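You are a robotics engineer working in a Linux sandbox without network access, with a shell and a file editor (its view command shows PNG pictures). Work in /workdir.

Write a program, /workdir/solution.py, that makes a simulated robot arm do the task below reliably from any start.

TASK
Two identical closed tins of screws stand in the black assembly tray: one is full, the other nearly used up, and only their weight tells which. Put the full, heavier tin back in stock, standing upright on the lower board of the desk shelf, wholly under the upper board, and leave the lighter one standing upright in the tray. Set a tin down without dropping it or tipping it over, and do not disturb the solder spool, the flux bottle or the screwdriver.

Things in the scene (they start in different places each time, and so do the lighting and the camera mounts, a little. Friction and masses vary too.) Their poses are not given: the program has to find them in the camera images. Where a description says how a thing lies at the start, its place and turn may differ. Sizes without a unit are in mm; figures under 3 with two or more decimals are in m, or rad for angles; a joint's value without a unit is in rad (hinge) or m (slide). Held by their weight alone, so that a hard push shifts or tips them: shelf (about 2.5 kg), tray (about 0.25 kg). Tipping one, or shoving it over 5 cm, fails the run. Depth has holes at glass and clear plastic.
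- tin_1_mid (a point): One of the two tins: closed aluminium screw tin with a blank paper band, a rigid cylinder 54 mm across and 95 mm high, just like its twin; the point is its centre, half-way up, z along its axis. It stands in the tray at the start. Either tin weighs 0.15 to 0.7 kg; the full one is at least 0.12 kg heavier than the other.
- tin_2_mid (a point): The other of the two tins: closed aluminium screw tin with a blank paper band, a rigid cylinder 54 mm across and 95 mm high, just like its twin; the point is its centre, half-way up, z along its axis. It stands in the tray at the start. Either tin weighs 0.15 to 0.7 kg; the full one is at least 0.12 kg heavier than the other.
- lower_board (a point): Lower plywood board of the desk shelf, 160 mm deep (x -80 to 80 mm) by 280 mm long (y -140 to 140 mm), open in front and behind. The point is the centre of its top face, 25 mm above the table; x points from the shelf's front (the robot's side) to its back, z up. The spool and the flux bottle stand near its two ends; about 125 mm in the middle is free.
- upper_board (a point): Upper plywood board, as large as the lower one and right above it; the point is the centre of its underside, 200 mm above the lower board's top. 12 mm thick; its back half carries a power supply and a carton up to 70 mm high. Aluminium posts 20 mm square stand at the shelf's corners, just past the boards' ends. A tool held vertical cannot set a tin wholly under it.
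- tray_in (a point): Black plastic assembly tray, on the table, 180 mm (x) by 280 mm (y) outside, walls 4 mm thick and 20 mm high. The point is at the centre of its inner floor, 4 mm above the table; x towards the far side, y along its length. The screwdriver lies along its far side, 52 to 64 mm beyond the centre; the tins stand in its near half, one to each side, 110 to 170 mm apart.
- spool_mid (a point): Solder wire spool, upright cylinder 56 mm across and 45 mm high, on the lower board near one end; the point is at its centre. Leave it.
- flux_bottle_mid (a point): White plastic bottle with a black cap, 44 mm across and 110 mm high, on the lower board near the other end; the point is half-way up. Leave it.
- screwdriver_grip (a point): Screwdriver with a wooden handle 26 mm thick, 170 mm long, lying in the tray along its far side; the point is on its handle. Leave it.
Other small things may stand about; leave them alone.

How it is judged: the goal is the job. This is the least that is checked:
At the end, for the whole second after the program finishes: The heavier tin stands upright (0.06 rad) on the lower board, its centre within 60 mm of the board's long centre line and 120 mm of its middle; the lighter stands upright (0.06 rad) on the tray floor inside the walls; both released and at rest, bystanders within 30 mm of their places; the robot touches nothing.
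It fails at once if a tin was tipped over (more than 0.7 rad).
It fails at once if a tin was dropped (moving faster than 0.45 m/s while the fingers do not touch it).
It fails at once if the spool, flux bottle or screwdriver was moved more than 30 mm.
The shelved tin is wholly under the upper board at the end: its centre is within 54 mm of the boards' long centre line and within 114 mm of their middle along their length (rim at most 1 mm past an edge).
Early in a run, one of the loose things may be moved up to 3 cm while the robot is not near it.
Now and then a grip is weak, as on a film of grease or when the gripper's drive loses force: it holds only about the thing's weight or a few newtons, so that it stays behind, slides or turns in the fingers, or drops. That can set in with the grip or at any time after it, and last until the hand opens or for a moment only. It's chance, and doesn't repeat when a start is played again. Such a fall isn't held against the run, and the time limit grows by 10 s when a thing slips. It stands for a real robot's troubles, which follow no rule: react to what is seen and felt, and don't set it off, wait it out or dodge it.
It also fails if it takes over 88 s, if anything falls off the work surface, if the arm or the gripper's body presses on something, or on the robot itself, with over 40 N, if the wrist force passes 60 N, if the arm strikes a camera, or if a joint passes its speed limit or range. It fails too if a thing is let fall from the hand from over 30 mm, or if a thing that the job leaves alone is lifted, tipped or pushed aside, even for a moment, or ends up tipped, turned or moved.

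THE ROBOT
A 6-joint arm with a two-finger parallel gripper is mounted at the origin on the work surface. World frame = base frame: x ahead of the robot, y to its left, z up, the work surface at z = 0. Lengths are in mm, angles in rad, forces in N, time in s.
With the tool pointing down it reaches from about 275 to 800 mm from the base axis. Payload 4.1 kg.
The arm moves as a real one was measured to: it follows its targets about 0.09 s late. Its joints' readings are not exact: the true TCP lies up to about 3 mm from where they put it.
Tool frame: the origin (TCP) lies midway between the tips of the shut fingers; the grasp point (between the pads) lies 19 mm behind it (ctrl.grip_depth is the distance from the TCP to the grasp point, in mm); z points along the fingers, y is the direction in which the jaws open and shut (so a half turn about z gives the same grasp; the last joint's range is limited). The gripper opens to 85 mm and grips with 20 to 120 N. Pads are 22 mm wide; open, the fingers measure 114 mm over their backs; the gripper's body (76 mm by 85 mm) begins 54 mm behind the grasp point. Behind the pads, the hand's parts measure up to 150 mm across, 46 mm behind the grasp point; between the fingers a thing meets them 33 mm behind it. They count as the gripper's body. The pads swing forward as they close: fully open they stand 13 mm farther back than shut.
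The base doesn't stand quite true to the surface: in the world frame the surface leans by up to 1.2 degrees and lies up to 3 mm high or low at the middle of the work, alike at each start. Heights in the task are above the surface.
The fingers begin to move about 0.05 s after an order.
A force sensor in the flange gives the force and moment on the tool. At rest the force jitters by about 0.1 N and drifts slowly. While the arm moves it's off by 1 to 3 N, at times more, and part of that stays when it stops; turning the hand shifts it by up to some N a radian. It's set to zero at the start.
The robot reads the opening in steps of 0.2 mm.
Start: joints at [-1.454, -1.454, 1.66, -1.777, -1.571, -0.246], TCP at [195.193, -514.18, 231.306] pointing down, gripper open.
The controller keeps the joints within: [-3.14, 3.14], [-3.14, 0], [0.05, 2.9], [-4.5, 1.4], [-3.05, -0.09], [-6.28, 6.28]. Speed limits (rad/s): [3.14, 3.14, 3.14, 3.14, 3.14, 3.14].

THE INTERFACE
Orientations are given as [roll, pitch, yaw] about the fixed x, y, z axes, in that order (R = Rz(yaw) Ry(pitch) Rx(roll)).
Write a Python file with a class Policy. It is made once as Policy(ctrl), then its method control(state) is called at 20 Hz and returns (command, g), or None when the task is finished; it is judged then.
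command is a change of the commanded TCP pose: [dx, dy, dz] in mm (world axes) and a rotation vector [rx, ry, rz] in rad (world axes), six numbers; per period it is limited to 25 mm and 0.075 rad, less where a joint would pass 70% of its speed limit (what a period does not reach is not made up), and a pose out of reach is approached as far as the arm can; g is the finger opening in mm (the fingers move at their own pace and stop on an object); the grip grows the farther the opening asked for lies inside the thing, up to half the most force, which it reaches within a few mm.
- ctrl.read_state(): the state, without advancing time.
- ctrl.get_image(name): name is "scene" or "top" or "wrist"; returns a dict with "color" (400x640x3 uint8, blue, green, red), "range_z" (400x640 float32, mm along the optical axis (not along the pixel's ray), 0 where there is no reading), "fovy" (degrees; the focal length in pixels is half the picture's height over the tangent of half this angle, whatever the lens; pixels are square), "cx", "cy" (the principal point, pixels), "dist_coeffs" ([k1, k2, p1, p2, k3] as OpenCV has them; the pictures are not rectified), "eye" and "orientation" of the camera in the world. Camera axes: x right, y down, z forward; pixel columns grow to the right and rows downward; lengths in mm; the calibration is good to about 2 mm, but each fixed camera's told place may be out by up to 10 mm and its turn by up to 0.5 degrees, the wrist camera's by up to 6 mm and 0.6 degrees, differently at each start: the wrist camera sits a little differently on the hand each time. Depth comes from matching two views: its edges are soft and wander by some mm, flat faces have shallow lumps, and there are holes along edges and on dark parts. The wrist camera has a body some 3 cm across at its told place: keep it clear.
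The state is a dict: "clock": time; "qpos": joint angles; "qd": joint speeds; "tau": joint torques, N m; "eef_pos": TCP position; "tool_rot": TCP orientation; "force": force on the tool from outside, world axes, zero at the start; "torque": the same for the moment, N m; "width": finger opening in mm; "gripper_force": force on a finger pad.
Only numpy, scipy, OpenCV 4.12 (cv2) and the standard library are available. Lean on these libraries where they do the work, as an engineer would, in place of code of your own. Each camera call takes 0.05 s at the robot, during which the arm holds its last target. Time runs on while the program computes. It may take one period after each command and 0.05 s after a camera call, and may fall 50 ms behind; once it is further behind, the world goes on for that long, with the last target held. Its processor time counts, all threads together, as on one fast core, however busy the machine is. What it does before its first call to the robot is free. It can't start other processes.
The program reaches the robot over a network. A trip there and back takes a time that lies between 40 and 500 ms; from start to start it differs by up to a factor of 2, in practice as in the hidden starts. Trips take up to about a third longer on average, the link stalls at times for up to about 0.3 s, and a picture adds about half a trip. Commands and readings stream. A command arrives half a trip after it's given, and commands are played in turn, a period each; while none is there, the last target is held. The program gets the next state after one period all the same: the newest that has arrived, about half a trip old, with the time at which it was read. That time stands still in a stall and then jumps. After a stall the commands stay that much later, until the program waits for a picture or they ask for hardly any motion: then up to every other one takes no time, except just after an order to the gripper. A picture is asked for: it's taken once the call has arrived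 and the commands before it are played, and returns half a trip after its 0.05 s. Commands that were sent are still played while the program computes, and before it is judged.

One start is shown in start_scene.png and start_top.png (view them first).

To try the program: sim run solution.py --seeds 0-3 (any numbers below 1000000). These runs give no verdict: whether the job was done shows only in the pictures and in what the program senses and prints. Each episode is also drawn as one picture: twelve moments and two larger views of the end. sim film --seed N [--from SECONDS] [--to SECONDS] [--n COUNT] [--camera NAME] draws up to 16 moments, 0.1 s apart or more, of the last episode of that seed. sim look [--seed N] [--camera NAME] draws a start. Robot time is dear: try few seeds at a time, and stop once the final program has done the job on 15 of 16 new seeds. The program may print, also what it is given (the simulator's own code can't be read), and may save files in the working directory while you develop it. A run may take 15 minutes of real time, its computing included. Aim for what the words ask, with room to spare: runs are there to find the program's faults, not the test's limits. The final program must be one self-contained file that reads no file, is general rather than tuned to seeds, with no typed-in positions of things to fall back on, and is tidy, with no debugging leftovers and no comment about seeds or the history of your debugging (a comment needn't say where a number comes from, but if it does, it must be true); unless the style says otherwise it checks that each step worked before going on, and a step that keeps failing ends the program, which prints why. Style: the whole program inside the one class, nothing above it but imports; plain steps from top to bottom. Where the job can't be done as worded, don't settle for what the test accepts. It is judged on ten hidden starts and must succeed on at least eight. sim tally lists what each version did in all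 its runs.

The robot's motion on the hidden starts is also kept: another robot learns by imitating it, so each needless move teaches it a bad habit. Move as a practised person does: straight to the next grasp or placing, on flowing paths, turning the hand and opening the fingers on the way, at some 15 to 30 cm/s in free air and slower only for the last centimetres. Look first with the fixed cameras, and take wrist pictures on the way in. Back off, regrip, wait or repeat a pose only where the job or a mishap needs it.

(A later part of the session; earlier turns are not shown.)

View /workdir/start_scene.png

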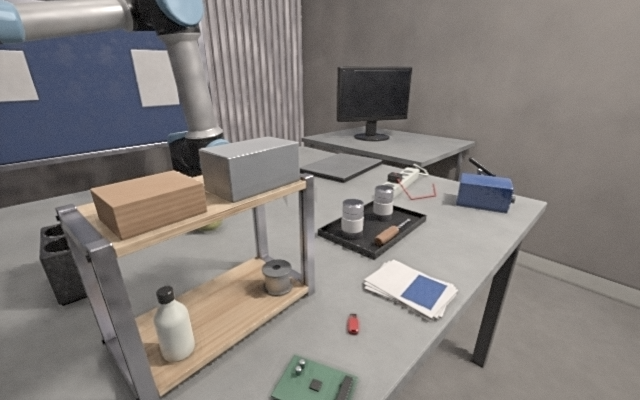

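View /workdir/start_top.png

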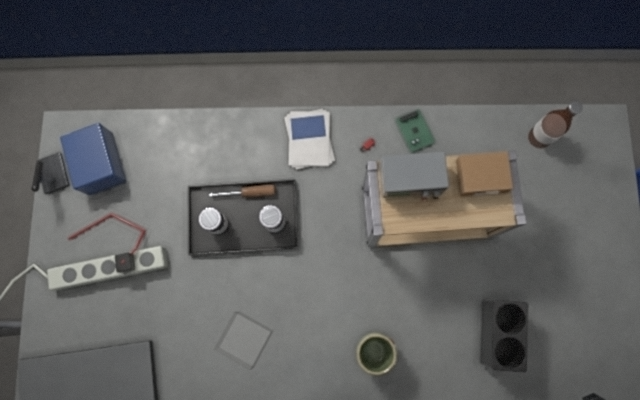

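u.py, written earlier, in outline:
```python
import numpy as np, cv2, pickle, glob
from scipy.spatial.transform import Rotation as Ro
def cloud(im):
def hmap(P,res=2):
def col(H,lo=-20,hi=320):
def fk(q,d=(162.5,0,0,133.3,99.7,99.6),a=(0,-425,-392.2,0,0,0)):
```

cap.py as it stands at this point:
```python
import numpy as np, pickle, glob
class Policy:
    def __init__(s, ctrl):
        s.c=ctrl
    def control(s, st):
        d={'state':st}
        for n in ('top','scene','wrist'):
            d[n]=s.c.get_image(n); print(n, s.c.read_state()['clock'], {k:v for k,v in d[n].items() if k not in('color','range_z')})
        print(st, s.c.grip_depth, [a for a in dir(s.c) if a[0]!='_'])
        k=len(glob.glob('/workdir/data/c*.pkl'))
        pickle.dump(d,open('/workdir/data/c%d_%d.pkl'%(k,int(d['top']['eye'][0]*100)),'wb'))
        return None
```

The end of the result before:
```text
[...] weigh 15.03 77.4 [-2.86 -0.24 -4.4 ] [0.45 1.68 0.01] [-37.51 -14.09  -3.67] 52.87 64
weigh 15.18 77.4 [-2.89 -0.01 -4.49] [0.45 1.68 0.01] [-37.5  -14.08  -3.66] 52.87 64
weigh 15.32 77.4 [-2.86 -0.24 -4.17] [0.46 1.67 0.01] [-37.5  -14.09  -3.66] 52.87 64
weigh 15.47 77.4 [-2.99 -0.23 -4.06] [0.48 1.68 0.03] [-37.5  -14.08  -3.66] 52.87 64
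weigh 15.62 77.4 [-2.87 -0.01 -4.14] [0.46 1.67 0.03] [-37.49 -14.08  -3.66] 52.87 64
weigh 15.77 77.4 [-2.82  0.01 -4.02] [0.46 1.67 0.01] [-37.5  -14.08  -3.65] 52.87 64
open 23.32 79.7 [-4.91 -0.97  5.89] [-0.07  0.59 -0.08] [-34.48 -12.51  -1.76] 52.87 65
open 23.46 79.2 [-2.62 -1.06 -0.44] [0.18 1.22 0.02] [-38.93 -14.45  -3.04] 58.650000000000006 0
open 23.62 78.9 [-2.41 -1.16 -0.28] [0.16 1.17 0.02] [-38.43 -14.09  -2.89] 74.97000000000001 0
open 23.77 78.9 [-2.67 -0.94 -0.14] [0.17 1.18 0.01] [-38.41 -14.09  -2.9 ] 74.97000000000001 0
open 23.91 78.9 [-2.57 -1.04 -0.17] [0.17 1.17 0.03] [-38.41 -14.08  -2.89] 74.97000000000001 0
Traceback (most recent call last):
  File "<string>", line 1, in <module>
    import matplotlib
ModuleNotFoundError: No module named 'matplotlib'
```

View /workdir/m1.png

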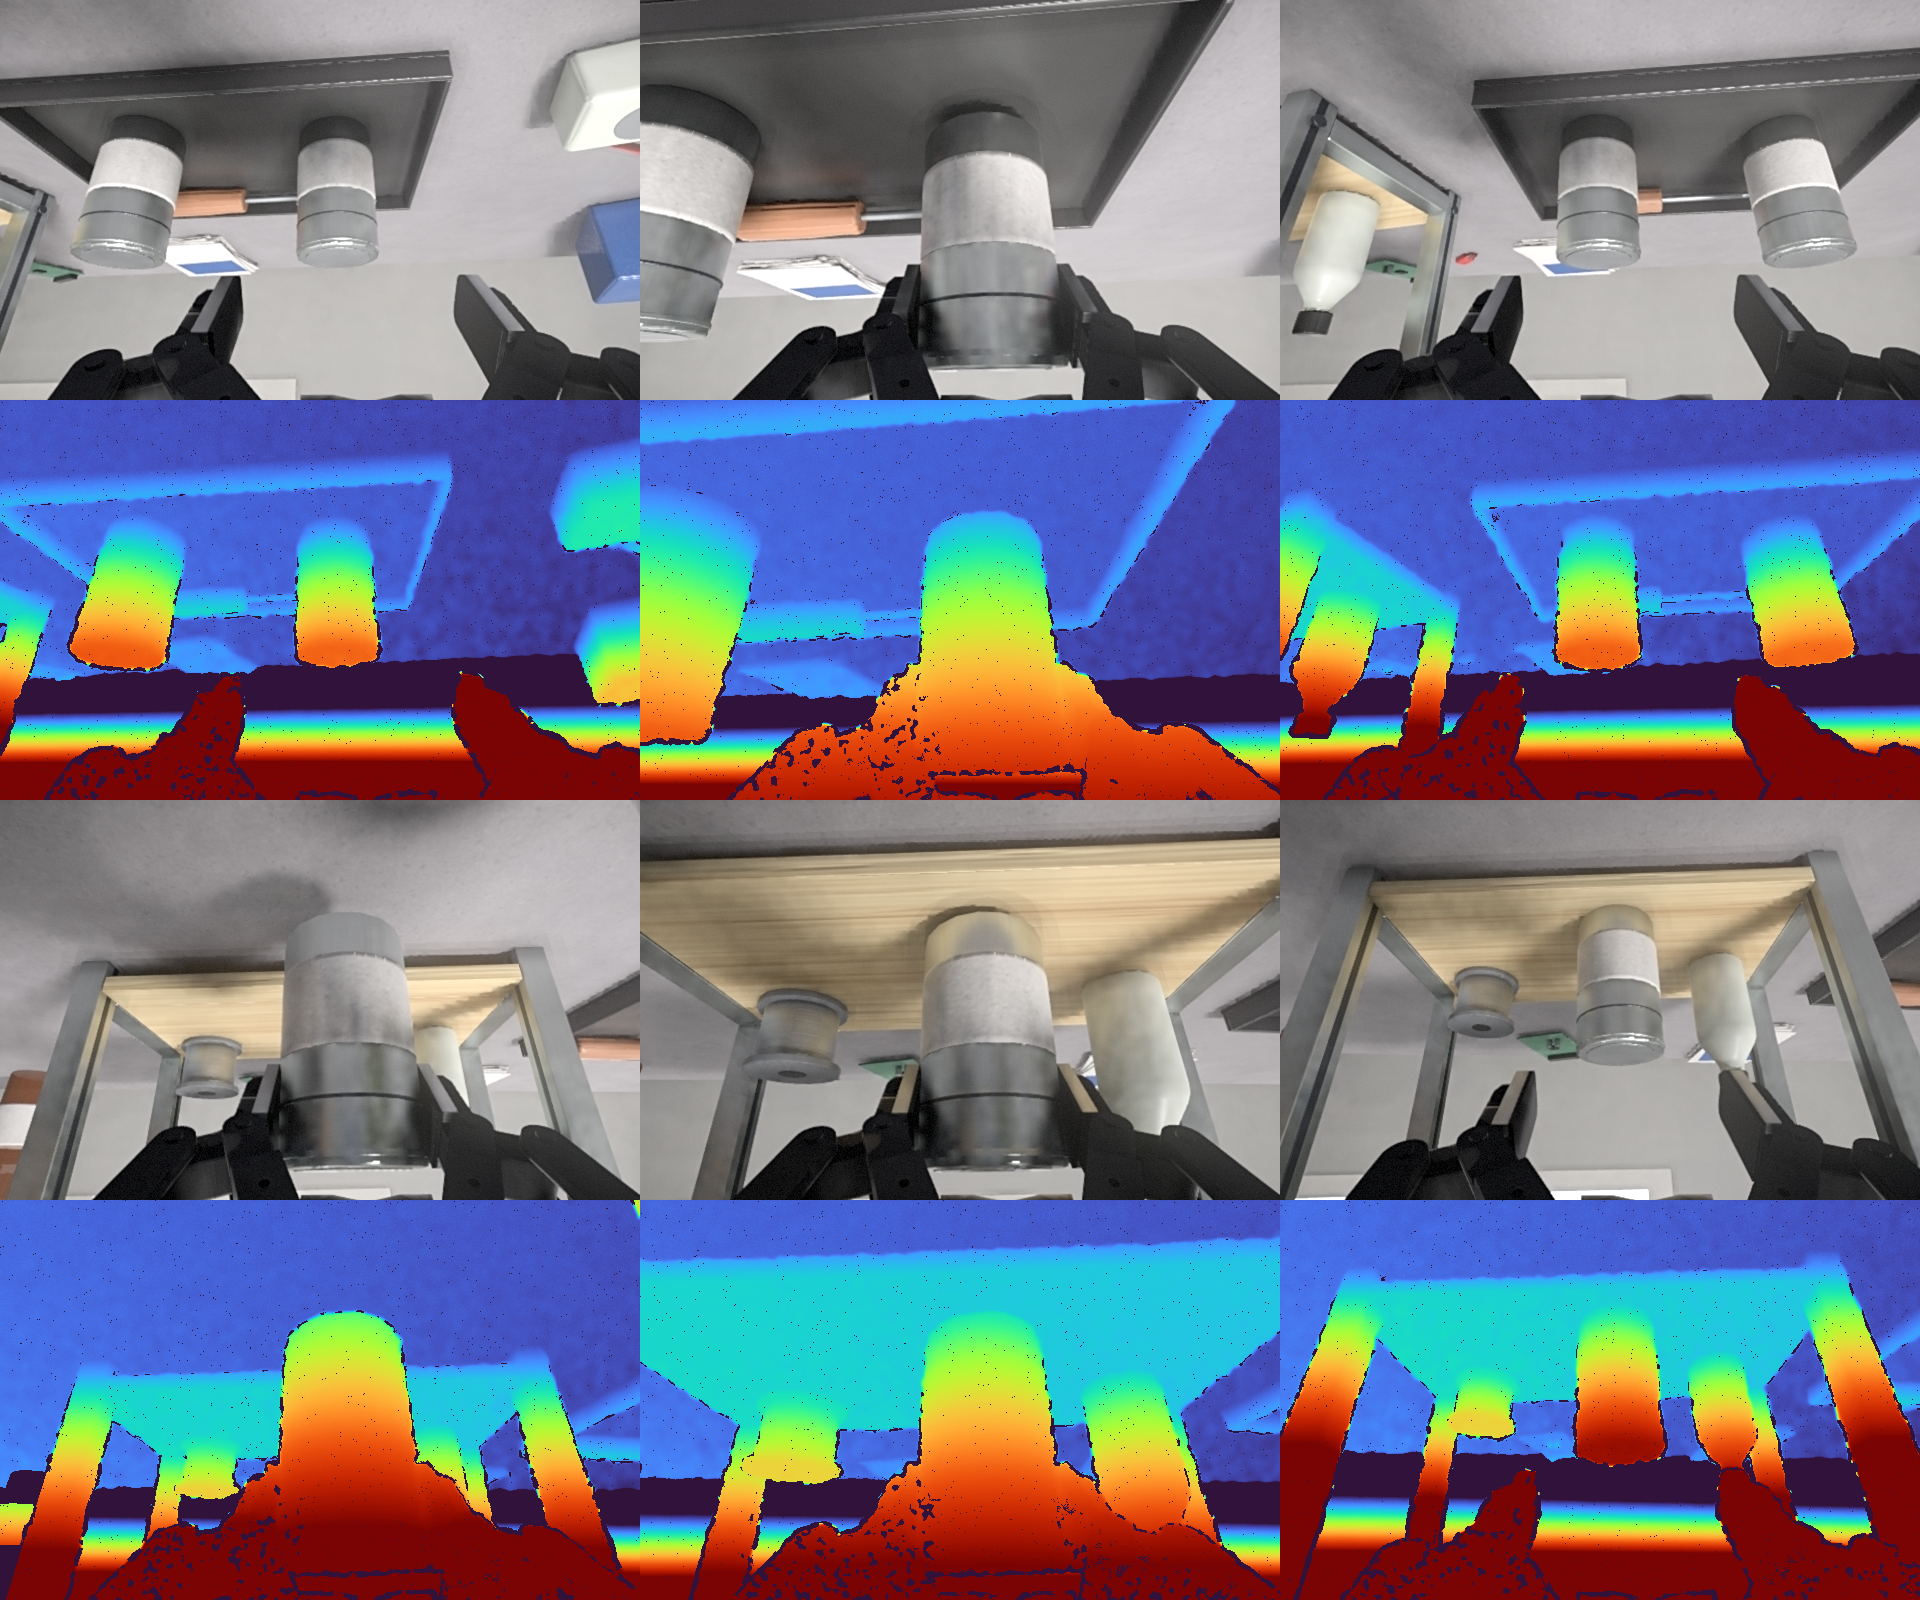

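```bash
cd /workdir; cat > solution.py <<'E'
from collections import deque
from itertools import combinations, product

import cv2
import numpy as np
from scipy.interpolate import BSpline
from scipy.ndimage import uniform_filter1d
from scipy.optimize import least_squares
from scipy.spatial.transform import Rotation, Slerp


class Policy:
    """Weigh the two tins in the hand and stand the heavier one on the shelf's lower board.

    The hand works slanted, with its camera on the underside, so that it fits under the upper
    board. Places are in mm in the table's frame (z = 0 on its surface); the hand's place is that
    of its grasp point, and its heading is the compass direction in which the fingers point.
    The steps are generators that yield one command a period.
    """

    PERIOD = 0.05
    UP = np.array([0.0, 0.0, 1.0])

    TIN_RADIUS, TIN_HEIGHT = 27.0, 95.0
    BOARD_TOP, HEADROOM, SHELF_TOP = 25.0, 200.0, 237.0
    SHELF_DEPTH, SHELF_LENGTH = 160.0, 320.0    # the length includes the posts

    SLANT = np.radians(43)      # of the fingers, below the horizontal
    GRIP_HEIGHT = 68.0          # of the grasp point above the tin's base
    GRIP_ORDER = 40.0           # opening asked for to grip at full force
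    STANDOFF = 95.0             # back along the fingers from a tin, where it is looked at
    WEIGH_LIFT = 15.0
    CARRY_HEIGHT = 60.0         # of the tin's base
    SHELF_GAP = 62.0            # between the carried tin's axis and the shelf's front
    STOCK_DEPTH = 46.0          # of the shelved tin's axis behind the shelf's front

    LEVER = 0.254 * np.cos(SLANT)   # m; the sensor's moment is about a point 254 mm up the hand
    SURELY_FULL = 6.1           # N; the lighter tin weighs at most 0.58 kg
    CLEARLY_HEAVIER = 0.6       # N; half the least difference between the tins
    TRIES = 4

    def __init__(self, ctrl):
        self.ctrl = ctrl
        self.state = None
        self.recent = deque(maxlen=12)
        self.rays = {}
        self.table_turn, self.table_origin = Rotation.identity(), np.zeros(3)
        self.eye_fix = np.zeros(3)
        self.pos = self.turn = None     # the commanded pose
        self.opening = 85.0
        self.tins = []                  # centres of their bases
        self.clutter = None
        self.shelf_front = self.shelf_heading = self.stock_side = None
        self.tare = self.weight = 0.0
        self.steps = self.job()

    def control(self, state):
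        self.state = state
        self.recent.append(state)
        try:
            return next(self.steps, None)
        except RuntimeError as reason:
            print("Stopped:", reason)
            return None

    # ------------------------------------------------------------------ the job

    def job(self):
        self.survey()
        self.calibrate_wrist_camera()
        yield from self.reach_tray()
        full = yield from self.take_full_tin()
        yield from self.stock(full)
        self.check_light_tin(1 - full)
        print("Done: the full tin is on the shelf and the light one in the tray.")

    def survey(self):
        """Find the table, the shelf, the tins and the clutter with the top camera."""
        for _ in range(self.TRIES):
            cloud = self.level_table(self.look("top"))
            shelf, self.tins = self.find_shelf(cloud), self.find_tin_pair(cloud)
            if shelf is not None and self.tins:
                break
        else:
            raise RuntimeError("the top camera does not show the shelf and two tins")
        self.shelf_front, self.shelf_heading = shelf
        self.tins.sort(key=lambda tin: -np.linalg.norm(tin - self.shelf_front))
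        self.clutter = cloud[cloud[..., 2] > 40][::3]
        for tin in self.tins:
            self.clutter = self.clutter[self.apart(self.clutter, tin) > 55]
        self.pos, self.turn = self.measured_pose(self.state)

    def calibrate_wrist_camera(self):
        """Correct the wrist camera's told place by where it sees the fully open pads."""
        seen = (self.look("wrist").reshape(-1, 3) - self.pos) @ self.turn.as_matrix()
        seen = seen[(seen[:, 2] > -22) & (seen[:, 2] < 20) & (np.abs(seen[:, 0]) < 25)]
        errors = []
        for side in (-1, 1):
            pad = seen[np.abs(side * seen[:, 1] - 43) < 12]
            if len(pad) < 50:
                raise RuntimeError("the wrist camera does not show the finger pads")
            edge = np.percentile(pad[:, 0], 90)
            face = np.percentile(side * pad[:, 1], 25)
            tip = np.percentile(pad[pad[:, 0] > edge - 5, 2], 98)
            errors.append([edge - 11, side * face, tip - (self.ctrl.grip_depth - 13)])
        self.eye_fix = -np.clip(np.mean(errors, axis=0), -8, 8)

    def reach_tray(self):
        """Swing round the base to the first tin, slanting the hand on the way."""
        turn = self.slanted(self.choose_heading(0))
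        fingers = turn.apply(self.UP)
        view = self.tins[0] + self.GRIP_HEIGHT * self.UP - self.STANDOFF * fingers
        lead_in = view - 80 * fingers
        middle = (self.pos + lead_in) / 2
        middle[:2] *= max(1.0, 450 / np.linalg.norm(middle[:2]))
        if (self.shelf_front[1] - self.pos[1]) * (view[1] - self.shelf_front[1]) > 0:
            middle[2] = self.SHELF_TOP + 70
        yield from self.travel([middle, lead_in, view], turn, speed=290)

    def take_full_tin(self):
        """Weigh the tins in turn until the one in the hand is known to be the full one."""
        weights = [np.inf, np.inf]
        for i in (0, 1, 0, 1, 0):
            yield from self.pick_up(i)
            weights[i] = self.weight
            print(f"Tin {i + 1} weighs {self.weight / 9.81:.2f} kg.")
            if self.weight > min(self.SURELY_FULL, weights[1 - i] + self.CLEARLY_HEAVIER):
                return i
            yield from self.put_back(i, self.pos[2] - self.WEIGH_LIFT)
            turn = self.slanted(self.choose_heading(1 - i))
            view = (self.tins[1 - i] + self.GRIP_HEIGHT * self.UP
                    - self.STANDOFF * turn.apply(self.UP))
            yield from self.travel([self.backed(45), self.backed(self.STANDOFF + 5), view], turn)
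        raise RuntimeError("the two tins keep weighing the same")

    def pick_up(self, i, located=False):
        """Grip tin i, lift it clear and weigh it; grip anew if it does not come along."""
        for _ in range(self.TRIES):
            if not located:
                yield from self.locate(i)
            located = False
            yield from self.straddle(i)
            if not (yield from self.grip()):
                print("The fingers did not close on the tin.")
                yield from self.release()
                continue
            yield from self.travel([self.pos + self.WEIGH_LIFT * self.UP], speed=80)
            yield from self.settle()
            yield from self.hold(3)
            loads = [self.load(state) for state in list(self.recent)[-4:]]
            self.weight = np.mean(loads)
            hang = self.measure_hang(self.look("wrist"))
            if (hang is not None and abs(hang - self.GRIP_HEIGHT) < 6 and self.weight > 1.0
                    and np.ptp(loads) < 0.6 and self.state["gripper_force"] > 30):
                return
            print("The grip is weak: setting the tin down to grip it anew.")
            yield from self.put_back(i, self.tins[i][2] + (hang or self.GRIP_HEIGHT))
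        raise RuntimeError("the tin keeps slipping from the fingers")

    def locate(self, i, within=50):
        """Update tin i, and its twin if that is in view, from a wrist picture."""
        for _ in range(self.TRIES):
            cloud = self.look("wrist")
            yield from self.resync()
            tin = self.find_tin(cloud, self.tins[i], within, self.tins[1 - i])
            if tin is not None:
                twin = self.find_tin(cloud, self.tins[1 - i], 40, tin)
                self.tins[i] = tin
                if twin is not None:
                    self.tins[1 - i] = twin
                return
            yield from self.hold(6)
        raise RuntimeError("the wrist camera does not show the tin standing upright")

    def straddle(self, i):
        """Bring the open fingers to either side of tin i."""
        grasp = self.tins[i] + self.GRIP_HEIGHT * self.UP
        self.opening = np.clip(self.apart(self.tins[0], self.tins[1]) - 16, 66, 78)
        if self.to_shelf(self.pos)[0] > -self.SHELF_GAP and self.on_board(self.tins[i]):
            self.opening = 70.0
        ahead, aside, below = self.level(self.heading()).inv().apply(grasp - self.pos)
        if abs(aside) < 14 and below > -40:
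            yield from self.travel([grasp], speed=100)
            return
        heading = self.choose_heading(i)
        back = self.level(heading).apply([-np.clip(0.7 * ahead, 0, 52), 0, 50])
        via = [grasp + back, grasp + 0.6 * back, grasp]
        if below > -48:
            via.insert(0, self.pos + (60 + below) * self.UP)
        yield from self.travel(via, self.slanted(heading), speed=160, braking=250)

    def grip(self):
        """Close on the tin, taking the empty hand's moment while the fingers are under way."""
        yield from self.hold(2)
        self.opening = self.GRIP_ORDER
        for _ in range(25):
            yield from self.hold(1)
            if self.state["gripper_force"] < 0.5 and self.state["width"] > 60:
                self.tare = np.median([self.moment(state) for state in list(self.recent)[-3:]])
            elif self.state["gripper_force"] > 45:
                break
        return abs(self.state["width"] - 2 * self.TIN_RADIUS) < 5

    def put_back(self, i, height):
        """Stand tin i down where it was lifted; the hand is then at about this height."""
        if self.is_carrying() and self.pos[2] > height + 2:
            target = np.r_[self.pos[:2], height + 1]
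            yield from self.move([target], speed=80, landing=True, keep_on=self.is_carrying)
        yield from self.touch_down()
        yield from self.release()
        self.tins[i][:2] = self.pos[:2]

    def stock(self, i):
        """Carry tin i into the shelf, and fetch it again whenever it is lost on the way."""
        for _ in range(self.TRIES + 1):
            arrived = self.on_board(self.pos) or (yield from self.carry_to_shelf(i))
            if arrived:
                arrived = yield from self.insert()
            if not arrived:
                yield from self.settle()
                if self.is_carrying():
                    continue
            yield from self.release(70.0 if self.on_board(self.pos) else 78.0)
            self.tins[i][:2] = self.pos[:2]
            if self.on_board(self.pos):
                yield from self.travel([self.backed(self.STANDOFF)], speed=200)
            yield from self.locate(i, within=50 if arrived else 110)
            depth, side, _ = self.to_shelf(self.tins[i])
            if self.on_board(self.tins[i]) and 35 < depth < 125 and abs(side) < 100:
                return
            print("The tin is not in its place: picking it up again.")
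            yield from self.pick_up(i, located=True)
        raise RuntimeError("the tin could not be brought into the shelf")

    def carry_to_shelf(self, i):
        """Take the shortest curve round the other tin and the shelf's corner to its front."""
        start, twin = self.to_shelf(self.pos), self.to_shelf(self.tins[1 - i])
        height = self.CARRY_HEIGHT + self.GRIP_HEIGHT
        # Off the middle, the tin hides neither the spool nor the bottle from the wrist camera.
        end = np.array([-self.SHELF_GAP, -15.0, height])
        if np.linalg.norm(end - start) < 10:
            return True
        risen = np.r_[start[:2], max(start[2], height - 5)]
        routes = []
        for first, second in product(range(0, 200, 15), range(-45, 90, 15)):
            routes.append([start, risen, 0.85 * risen + 0.15 * end + [-first, 0, 5],
                           [end[0] - second, 0.45 * start[1] + 0.55 * end[1], height], end])
        routes = np.array(routes)
        x, y, _ = self.curve(routes.transpose(1, 0, 2), 50).transpose(2, 0, 1)
        past_end = np.maximum(np.abs(y) - self.SHELF_LENGTH / 2 - 35, 0)
        shelf_room = np.hypot(np.minimum(x, 0), past_end) - self.SHELF_GAP + 2
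        twin_room = np.hypot(x - twin[0], y - twin[1]) - 2 * self.TIN_RADIUS - 25
        base = self.to_shelf(np.zeros(3))
        base_room = np.hypot(x - base[0], y - base[1]) - 425
        crowding = sum(np.minimum(room, 0).sum(axis=0)
                       for room in (shelf_room, twin_room, base_room))
        length = np.hypot(np.diff(x, axis=0), np.diff(y, axis=0)).sum(axis=0)
        route = self.from_shelf(routes[np.argmin(length - 3 * crowding)])
        return (yield from self.move(route[1:], self.slanted(self.shelf_heading), speed=220,
                                     keep_on=self.is_carrying))

    def insert(self):
        """Look at the shelf and the tin, slide in under the upper board and touch down."""
        cloud = self.look("wrist")
        yield from self.resync()
        hang = self.measure_hang(cloud)
        if hang is None or not self.is_carrying():
            return False
        if self.stock_side is None:
            self.measure_shelf(cloud)
        # A tin that has slid down puts the hand higher, which then cannot go in as far:
        # the hand's axis stays 52 mm from the upper board's edge.
        room = (self.HEADROOM - hang - 8) * np.cos(self.SLANT) - 52
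        depth = np.clip(room / np.sin(self.SLANT), 15, self.STOCK_DEPTH)
        rest = np.array([depth, self.stock_side, self.shelf_front[2] + hang])
        via = [rest + [-2, 0, 11], rest + [0, 0, 2]]
        if not self.on_board(self.pos):
            via.insert(0, [-25, self.stock_side, rest[2] + 24])
        if not (yield from self.move(self.from_shelf(via), self.slanted(self.shelf_heading),
                                     speed=160, landing=True, keep_on=self.is_carrying)):
            return False
        yield from self.touch_down()
        return True

    def touch_down(self):
        """Lower the tin gently until what is under it takes its weight."""
        lowest = self.pos[2] - 14
        for _ in range(100):
            if self.state["width"] < 48 or self.load(self.state) < max(0.3 * self.weight, 0.5):
                return
            if self.pos[2] < lowest:
                break
            # The readings are late: the lead over them bounds the force of the contact.
            lead = self.measured_pose(self.state)[0][2] - self.pos[2]
            yield self.command(self.pos - np.clip(2.5 - lead, 0, 0.45) * self.UP, self.turn)
        raise RuntimeError("the lowered tin does not come to stand on anything")

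    def release(self, opening=78.0):
        self.opening = min(opening, max(66.0, self.apart(self.tins[0], self.tins[1]) - 16))
        for _ in range(30):
            yield from self.hold(1)
            if self.state["width"] > 60:
                return
        raise RuntimeError("the fingers do not open")

    def check_light_tin(self, i):
        cloud = self.look("top")
        lid = cloud[self.apart(cloud, self.tins[i]) < 45][:, 2]
        if np.sum(np.abs(lid - self.tins[i][2] - self.TIN_HEIGHT) < 20) < 30:
            raise RuntimeError("the top camera does not show the light tin standing in the tray")

    # ------------------------------------------------------------------ seeing

    def look(self, camera):
        """Take a picture; give its points in the table's frame, NaN where there is none."""
        image = self.ctrl.get_image(camera)
        self.state = self.ctrl.read_state()
        depth = np.ascontiguousarray(image["range_z"][::2, ::2])
        if camera not in self.rays:
            focal = len(image["range_z"]) / 2 / np.tan(np.radians(image["fovy"]) / 2)
            lens = np.array([[focal, 0, image["cx"]], [0, focal, image["cy"]], [0, 0, 1]])
            pixels = 2.0 * np.indices(depth.shape)[::-1].reshape(2, -1).T
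            rays = cv2.undistortPoints(pixels[:, None], lens, np.array(image["dist_coeffs"]))
            self.rays[camera] = np.dstack([rays.reshape(*depth.shape, 2), np.ones(depth.shape)])
        good, eye = depth > 0, np.array(image["eye"])
        if camera == "wrist":
            good &= cv2.dilate(depth, np.ones((3, 3))) - depth < 0.05 * depth   # soft edges
            eye += Rotation.from_euler("xyz", self.state["tool_rot"]).apply(self.eye_fix)
        to_table = self.table_turn.inv()
        turn = to_table * Rotation.from_euler("xyz", image["orientation"])
        points = self.rays[camera] * np.where(good, depth, np.nan)[..., None]
        return points @ turn.as_matrix().T + to_table.apply(eye - self.table_origin)

    def level_table(self, cloud):
        """Lay the table's frame on the surface in the cloud; give the cloud in that frame."""
        points = cloud[::3, ::3].reshape(-1, 3)
        points = points[(np.abs(points[:, 2]) < 35) & (self.apart(points, np.zeros(3)) < 950)]
        terms = np.c_[points[:, :2], np.ones(len(points))]
        flat = np.ones(len(points), bool)
        for tolerance in (12, 8, 5, 4, 4):
            plane = np.linalg.lstsq(terms[flat], points[flat, 2], rcond=None)[0]
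            flat = np.abs(terms @ plane - points[:, 2]) < tolerance
        lean = Rotation.from_rotvec([plane[1], -plane[0], 0])
        self.table_origin = self.table_origin + self.table_turn.apply(plane[2] * self.UP)
        self.table_turn = self.table_turn * lean
        return (cloud - plane[2] * self.UP) @ lean.as_matrix()

    def find_shelf(self, cloud):
        """The middle of the lower board's front edge, and the heading into the shelf."""
        for blob in self.blobs(cloud, self.SHELF_TOP - 10, 800):
            box = cv2.minAreaRect(blob[:, :2].astype(np.float32))
            if np.all(np.abs(np.sort(box[1]) - [self.SHELF_DEPTH, self.SHELF_LENGTH]) < 45):
                corners = cv2.boxPoints(box).astype(float)
                edges = [(corners[k - 1], corners[k]) for k in range(4)
                         if np.linalg.norm(corners[k] - corners[k - 1]) > np.mean(box[1])]
                a, b = min(edges, key=lambda edge: np.linalg.norm(edge[0] + edge[1]))
                return np.r_[(a + b) / 2, self.BOARD_TOP], self.heading_across(a, b)
        return None

    def find_tin_pair(self, cloud):
        """The two lids that best match the tins in size, height and spacing."""
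        lids = []
        for blob in self.blobs(cloud, self.TIN_HEIGHT - 15, 35):
            centre = np.median(blob, axis=0)
            spread = self.apart(blob, centre)
            misfit = (abs(np.median(spread) - 0.7 * self.TIN_RADIUS)
                      + abs(np.percentile(spread, 95) - self.TIN_RADIUS)
                      + abs(centre[2] - self.TIN_HEIGHT - 3))
            if misfit < 18:
                lids.append((misfit, np.r_[centre[:2], 4.0]))
        pairs = [(a[0] + b[0], [a[1], b[1]]) for a, b in combinations(lids, 2)
                 if 70 < self.apart(a[1], b[1]) < 215]
        return min(pairs, key=lambda pair: pair[0])[1] if pairs else []

    def find_tin(self, cloud, near, within, twin):
        """The centre of the base of an upright tin near a place, or None."""
        points = cloud[self.apart(cloud, near) < within + 50]
        points = points[self.apart(points, twin) > self.TIN_RADIUS + 6]
        band = points[np.abs(points[:, 2] - 68) < 14]
        centre = self.fit_circle(band, self.TIN_RADIUS, near, within)
        if centre is None:
            return None
        reach, heights = self.apart(points, centre), points[:, 2]
        floor = heights[(reach > 33) & (reach < 50) & (heights < 45)]
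        body = heights[(reach < self.TIN_RADIUS + 1) & (heights < 140)]
        if len(floor) < 30:
            return None
        base = np.percentile(floor, 40)
        wall = (np.abs(heights - base - 50) < 35) & (reach < self.TIN_RADIUS + 6)
        if (wall.sum() < 150 or np.percentile(np.abs(reach[wall] - self.TIN_RADIUS), 75) > 1.8
                or abs(np.percentile(body, 99) - base - self.TIN_HEIGHT) > 9):
            return None
        return np.r_[centre, base]

    def fit_circle(self, points, radius, near, within):
        """The centre of an upright cylinder near a place, seen from the hand, or None."""
        if len(points) < 25:
            return None
        sample = points[::len(points) // 250 + 1, :2]
        steps = np.arange(-within, within + 1, 4.0)
        centres = near[:2] + np.stack(np.meshgrid(steps, steps), axis=-1).reshape(-1, 2)
        offsets = sample - centres[:, None]
        reach = np.hypot(offsets[..., 0], offsets[..., 1])
        facing = offsets @ self.level(self.heading()).apply([1, 0, 0])[:2] < 0.3 * radius
        votes = np.sum(facing & (np.abs(reach - radius) < 3), axis=1)
        best = np.argmax(votes - np.sum(reach < radius - 5, axis=1))
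        if votes[best] < 15:
            return None
        rim = sample[np.abs(reach[best] - radius) < 6]
        return least_squares(lambda centre: self.apart(rim, centre) - radius, centres[best],
                             loss="soft_l1").x

    def measure_hang(self, cloud):
        """How far the held tin's base is below the grasp point, or None if no tin is there."""
        place, _ = self.measured_pose(self.state)
        points = (cloud.reshape(-1, 3) - place) @ self.level(self.heading()).as_matrix()
        x, _, z = points[np.all(np.abs(points - [-30, 0, -75]) < [35, 8, 55], axis=1)].T
        upper = z > -52
        if upper.sum() < 60:
            return None
        front = np.polyfit(z[upper], x[upper], 1)
        drops = np.sort(-z[np.abs(x - np.polyval(front, z)) < 2])
        drops = drops[drops > 45]
        if len(drops) == 0:
            return None
        breaks = np.flatnonzero(np.diff(drops) > 3)
        return drops[breaks[0] if len(breaks) else -1]

    def measure_shelf(self, cloud):
        """Refine the lower board's height and front edge, and find the middle of its free part."""
        points = self.to_shelf(cloud.reshape(-1, 3))
        x, y, z = points.T
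        top = z[(np.abs(x - 70) < 35) & (np.abs(y) < 120) & (np.abs(z - self.BOARD_TOP) < 15)]
        if len(top) < 100:
            raise RuntimeError("the wrist camera does not show the lower board")
        board = np.median(top)
        edge = points[(np.abs(x) < 45) & (np.abs(y) < 110) & (np.abs(z - board + 6) < 3)]
        if len(edge) < 40:
            raise RuntimeError("the wrist camera does not show the lower board's front edge")
        dx, dy, x0, y0 = cv2.fitLine(edge[:, :2].astype(np.float32), cv2.DIST_L1, 0, 0.01,
                                     0.001).ravel()
        self.shelf_front = self.from_shelf([x0 - y0 * dx / dy, 0, board])
        self.shelf_heading -= np.arctan(dx / dy)

        x, y, z = self.to_shelf(cloud.reshape(-1, 3)).T
        standing = (np.abs(x - 80) < 57) & (np.abs(y) < 135) & (np.abs(z - board - 21) < 13)
        sides = []
        for side in (-1, 1):
            centre = self.fit_circle(cloud.reshape(-1, 3)[standing & (side * y > 0)], 23,
                                     self.from_shelf([80, side * 80, 0]), 64)
            # What cannot be seen stands behind the held tin.
            sides.append(side * 55 if centre is None else self.to_shelf(np.r_[centre, 0])[1])
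        if sides[1] - sides[0] < 110:
            raise RuntimeError("there is no room between the spool and the flux bottle")
        self.stock_side = np.mean(sides)

    @staticmethod
    def blobs(cloud, above, least):
        """The points of each connected patch, of at least so many pixels, above a height."""
        count, labels, stats, _ = cv2.connectedComponentsWithStats(
            (cloud[..., 2] > above).astype(np.uint8), connectivity=4)
        return [cloud[labels == k] for k in range(1, count) if stats[k, cv2.CC_STAT_AREA] >= least]

    # ------------------------------------------------------------------ feeling

    def moment(self, state):
        """The sensor's moment about the jaws' axis; it is far steadier than the force."""
        return state["torque"] @ Rotation.from_euler("xyz", state["tool_rot"]).apply([0, 1, 0])

    def load(self, state):
        """The weight that hangs in the fingers, in N."""
        return (self.moment(state) - self.tare) / self.LEVER

    def is_carrying(self):
        load = max(self.load(state) for state in list(self.recent)[-2:])
        return self.state["width"] > 48 and load > 0.5 * self.weight

    # ------------------------------------------------------------------ moving

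    def choose_heading(self, i):
        """The heading for gripping tin i: square to the row of tins, unless the hand is crowded."""
        tin, twin = self.tins[i], self.tins[1 - i]
        if self.on_board(tin):
            return self.shelf_heading
        outward = np.arctan2(tin[1], tin[0])
        liked = self.heading_across(tin, twin) if self.stock_side is None and tin[2] > -50 else 0
        headings = np.clip(liked + np.arange(-1.2, 1.21, 0.1), outward - 0.8, outward + 0.8)
        angles = np.linspace(0, 2 * np.pi, 16, endpoint=False)
        rim = twin + np.c_[self.TIN_RADIUS * np.c_[np.cos(angles), np.sin(angles)],
                           np.full(len(angles), self.TIN_HEIGHT)]
        tops = np.vstack([self.clutter[self.apart(self.clutter, tin) < 280], rim])
        # Balls round the fingers, knuckles, body, camera and wrist: x, y, z and radius.
        balls = np.array([[0, 44, -8, 12], [0, -44, -8, 12], [0, 52, -46, 20], [0, -52, -46, 20],
                          [0, 0, -100, 45], [77, -14, -124, 25], [0, 0, -250, 60]])
        costs = []
        for heading in headings:
            centres = tin + self.GRIP_HEIGHT * self.UP + self.slanted(heading).apply(balls[:, :3])
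            gaps = centres[:, None] - tops
            gaps[..., 2] = np.maximum(gaps[..., 2], 0)
            room = np.min(np.linalg.norm(gaps, axis=2) - balls[:, 3:])
            costs.append(max(0, 18 - room) + 8 * abs(heading - liked))
        return headings[np.argmin(costs)]

    def travel(self, via, turn=None, **pace):
        """A move on which nothing is to be met."""
        if not (yield from self.move(via, turn, **pace)):
            raise RuntimeError("the hand met something on its way")

    def move(self, via, turn=None, speed=250, braking=500, landing=False, keep_on=lambda: True):
        """Follow a smooth curve led by the via points to the last of them, turning on the way.

        A landing ends at a creep. Gives False if a bump or keep_on() cut the move short.
        """
        path = self.curve(np.vstack([self.pos, via]), 160)
        pieces = np.linalg.norm(np.diff(path, axis=0), axis=1) + 1e-6
        along = np.r_[0, np.cumsum(pieces)]
        left = along[-1] - along
        turn = self.turn if turn is None else turn
        angle = (turn * self.turn.inv()).magnitude()
        turning = Slerp([0, along[-1]], Rotation.concatenate([self.turn, turn]))

        tangents = np.diff(path, axis=0) / pieces[:, None]
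        bend = np.linalg.norm(np.diff(tangents, axis=0), axis=1) / pieces[1:] + 1e-9
        pace = np.minimum(np.sqrt(600 / np.r_[bend[0], bend, bend[-1]]), speed)
        pace = np.minimum(pace, 1.1 * along[-1] / (angle + 1e-9))
        pace = np.minimum(pace, 9 + 3 * left if landing else np.sqrt(2 * braking * left))
        pace[0] = 0
        for k in range(1, len(pace)):
            pace[k] = min(pace[k], np.sqrt(pace[k - 1] ** 2 + 1000 * pieces[k - 1]))
        for k in range(len(pace) - 2, -1, -1):
            pace[k] = min(pace[k], np.sqrt(pace[k + 1] ** 2 + 1000 * pieces[k]))
        times = np.r_[0, np.cumsum(2 * pieces / (pace[1:] + pace[:-1]))]
        ticks = np.arange(0, times[-1] + 2 * self.PERIOD, self.PERIOD)
        marks = uniform_filter1d(np.interp(ticks, times, along), 3, mode="nearest")

        def to_mark(mark):
            mark = np.clip(mark, 0, along[-1])
            place = np.array([np.interp(mark, along, axis) for axis in path.T])
            return self.command(place, turning(mark))

        force, done, stride = self.state["force"], 0.0, 0.0
        for mark in marks:
            if not keep_on() or np.linalg.norm(self.state["force"] - force) > 22:
                for share in (0.6, 0.9, 1.0):
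                    yield to_mark(done + share * stride)
                return False
            yield to_mark(mark)
            done, stride = mark, mark - done
        return True

    def hold(self, periods):
        for _ in range(periods):
            yield self.command(self.pos, self.turn)

    def settle(self):
        """Wait until the readings show the arm at rest on its target."""
        for _ in range(25):
            yield from self.hold(1)
            if (np.linalg.norm(self.measured_pose(self.state)[0] - self.pos) < 2.5
                    and np.max(np.abs(self.state["qd"])) < 0.012):
                return

    def resync(self):
        """Go on from where the arm really is if it could not follow its commands."""
        if np.linalg.norm(self.measured_pose(self.state)[0] - self.pos) > 5:
            yield from self.settle()
            place, turn = self.measured_pose(self.state)
            if np.linalg.norm(place - self.pos) > 2.5:
                self.pos, self.turn = place, turn

    def command(self, pos, turn):
        """This period's command to take the grasp point to a pose."""
        tip = self.ctrl.grip_depth * self.UP
        shift = pos + turn.apply(tip) - self.pos - self.turn.apply(tip)
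        spin = (turn * self.turn.inv()).as_rotvec()
        self.pos, self.turn = pos, turn
        return self.table_turn.apply([shift, spin]).ravel(), float(self.opening)

    # ------------------------------------------------------------------ geometry

    def measured_pose(self, state):
        turn = self.table_turn.inv() * Rotation.from_euler("xyz", state["tool_rot"])
        tip = self.table_turn.inv().apply(state["eef_pos"] - self.table_origin)
        return tip - turn.apply(self.ctrl.grip_depth * self.UP), turn

    def heading(self):
        fingers = self.turn.apply(self.UP)
        return np.arctan2(fingers[1], fingers[0])

    def backed(self, distance):
        return self.pos - distance * self.turn.apply(self.UP)

    def slanted(self, heading):
        return self.level(heading) * Rotation.from_euler("y", np.pi / 2 + self.SLANT)

    def to_shelf(self, points):
        """Depth behind the shelf's front, distance left of its middle, height above the table."""
        turn = self.level(self.shelf_heading).as_matrix()
        return (points - self.shelf_front * [1, 1, 0]) @ turn

    def from_shelf(self, points):
        return self.level(self.shelf_heading).apply(points) + self.shelf_front * [1, 1, 0]

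    def on_board(self, place):
        depth, side, _ = self.to_shelf(place)
        return 0 < depth < self.SHELF_DEPTH and abs(side) < self.SHELF_LENGTH / 2

    @staticmethod
    def level(heading):
        return Rotation.from_euler("z", heading)

    @staticmethod
    def heading_across(a, b):
        """The heading, away from the robot, that is square to the line from a to b."""
        normal = np.array([b[1] - a[1], a[0] - b[0]])
        normal *= np.sign(normal @ a[:2])
        return np.arctan2(normal[1], normal[0])

    @staticmethod
    def apart(points, place):
        """Distance as seen from above."""
        return np.hypot(points[..., 0] - place[0], points[..., 1] - place[1])

    @staticmethod
    def curve(points, count):
        """Samples of a spline from the first point to the last, cutting the corners between."""
        degree = min(2, len(points) - 1)
        knots = np.r_[[0] * degree, np.linspace(0, 1, len(points) - degree + 1), [1] * degree]
        return BSpline(knots, points, degree)(np.linspace(0, 1, count))
E
cat > off.py <<'E'
from u import *
import time, importlib
from solution import Policy
np.set_printoptions(precision=2,suppress=True,linewidth=200)
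class C:
    grip_depth=18.7
    def get_image(s,n): return s.im[n]
    def read_state(s): return s.st
def T(n,f,*a):
    t=time.process_time();r=f(*a);print('   ',n,r,'%.0fms'%(1e3*(time.process_time()-t)));return r
for f in sorted(glob.glob('data/c*.pkl')):
    d=pickle.load(open(f,'rb'));c=C();c.im=d;c.st=d['state'];p=Policy(c);p.state=c.st
    T('survey',p.survey);T('cal',p.calibrate_wrist_camera);print(f,p.tins,p.shelf_front,p.shelf_heading,p.eye_fix,[p.choose_heading(i) for i in (0,1)],p.heading_across(*p.tins))
    e=glob.glob('data/e_'+f.split('_')[1])
    if not e: continue
    d=pickle.load(open(e[0],'rb'))
    print(np.max([l['qpos'] for l in d['log']],0),np.min([l['qpos'] for l in d['log']],0))
    for k,(t,im,st,pp) in enumerate(d['ims']):
        if k in(0,6): continue
        c.im={'wrist':im};c.st=st;p.pos,p.turn=p.measured_pose(st);W=p.look('wrist');print(t,p.pos,pp)
        if t=='in':
            for i in(0,1): T('tin',p.find_tin,W,p.tins[i],50,p.tins[1-i])
        elif t=='out':
            r=T('tin',p.find_tin,W,p.backed(-100),110,p.tins[0]);print(p.to_shelf(r))
        else: T('hang',p.measure_hang,W)
        if t=='weigh':T('tin',p.find_tin,W,p.pos,50,p.tins[0]+500)
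        if t=='stage': T('sh',p.measure_shelf,W);print(p.shelf_front,p.shelf_heading,p.stock_side)
    print([(p.measured_pose(l)[0]) for l in d['log'] if l['tag']=='touched'][-1])
E
python3 off.py
```

```text
    survey None 152ms
    cal None 49ms
data/c0_41297.pkl [array([ 632.89, -228.43,    4.  ]), array([ 666.52, -103.92,    4.  ])] [622.9 203.6  25. ] -0.11308611540310529 [ 5.08 -0.81  4.42] [np.float64(-0.2638082324514839), np.float64(-0.2638082324514839)] -0.263808232451485
[ 0.26 -1.    2.45 -1.67 -0.98  3.39] [-1.45 -1.76  1.66 -3.55 -1.85 -0.25]
in [ 561.83 -209.41  140.22] [ 562.2  -209.31  140.2 ]
    tin [ 632.83 -233.21   -3.49] 56ms
    tin [ 666.95 -109.98   -3.59] 21ms
weigh [ 632.77 -232.25   86.8 ] [ 632.96 -232.35   87.72]
    hang 75.91462485375472 4ms
    tin None 26ms
in [595.9  -85.09 140.13] [595.83 -84.8  140.2 ]
    tin [ 634.64 -232.76   -3.41] 13ms
    tin [ 667.34 -111.18   -3.9 ] 11ms
weigh [ 667.37 -110.11   86.62] [ 667.48 -110.13   87.24]
    hang 74.27314050064926 4ms
    tin None 13ms
stage [558.04 210.96 113.87] [558.13 211.03 114.24]
    hang 75.7548252321566 3ms
    sh None 43ms
[616.81 204.29  17.07] -0.11438247265480903 -3.1400417873463553
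touch [667.33 198.55 102.73] [667.43 198.62 103.24]
    hang 75.59004621871921 4ms
out [594.9  206.81 160.4 ] [594.76 206.87 160.24]
    tin [667.44 198.95  16.23] 274ms
[50.9   0.48 16.23]
[667.73 198.58  92.82]
    survey None 18ms
    cal None 11ms
data/c1_39993.pkl [array([ 638.32, -281.34,    4.  ]), array([ 639.11, -153.33,    4.  ])] [580.51 225.85  25.  ] -0.1318625032934178 [-0.85  0.01  1.13] [np.float64(-0.006128653634506844), np.float64(-0.006128653634506844)] -0.006128653634507954
    survey None 24ms
    cal None 14ms
data/c2_39805.pkl [array([575.82, 283.29,   4.  ]), array([561.47, 153.03,   4.  ])] [ 514.93 -173.25   25.  ] 0.11613013359704516 [2.37 4.04 7.12] [np.float64(-0.10971385830170315), np.float64(-0.10971385830170315)] -0.10971385830170426
[ 0.47 -1.    2.78 -1.67 -0.83  3.56] [-1.45 -2.14  1.66 -3.62 -1.99 -0.25]
in [502.94 291.2  140.5 ] [503.01 291.32 140.2 ]
    tin [591.73 278.78  -1.29] 28ms
    tin [574.19 140.59   0.76] 12ms
weigh [587.12 275.02  87.76] [587.35 275.1   88.41]
    hang 74.67438554845668 4ms
    tin None 22ms
in [488.89 161.05 140.51] [488.67 161.06 140.2 ]
    tin [591.85 274.39  -2.19] 10ms
    tin [573.62 139.71  -0.21] 9ms
weigh [569.16 135.55  89.4 ] [569.17 135.57  89.46]
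    hang 73.93062257745545 3ms
    tin None 12ms
stage [ 449.48 -180.    116.54] [ 449.42 -180.    116.46]
    hang 74.20641336389349 3ms
    sh None 42ms
[ 523.08 -172.3    24.75] 0.12965760237523816 -16.907143252133906
touch [ 558.77 -167.72  105.38] [ 558.73 -167.71  105.46]
    hang 75.89006453850246 3ms
out [ 486.44 -175.99  165.5 ] [ 486.06 -175.88  165.26]
    tin [ 563.62 -168.42   18.76] 175ms
[40.71 -1.39 18.76]
[ 559.31 -167.8    98.37]
    survey None 28ms
    cal None 17ms
data/c3_42554.pkl [array([611.29, 282.9 ,   4.  ]), array([602.51, 138.22,   4.  ])] [ 537.75 -167.42   25.  ] 0.01678509421320166 [-0.38 -0.15  8.  ] [np.float64(-0.06063537304702636), np.float64(-0.06063537304702636)] -0.06063537304702747
    survey None 24ms
    cal None 10ms
data/c4_41009.pkl [array([656.19, 227.41,   4.  ]), array([610.25, 114.1 ,   4.  ])] [ 604.83 -218.2    25.  ] -0.05906335912513995 [-3.61 -1.45  3.33] [np.float64(-0.38522084191413297), np.float64(-0.38522084191413297)] -0.3852208419141341
    survey None 19ms
    cal None 9ms
data/c5_43548.pkl [array([ 606.  , -293.43,    4.  ]), array([ 628.92, -157.88,    4.  ])] [531.8  159.52  25.  ] -0.038151113572099084 [-0.07 -1.72  8.  ] [np.float64(-0.16747343172197293), np.float64(-0.16747343172197293)] -0.16747343172197404
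```

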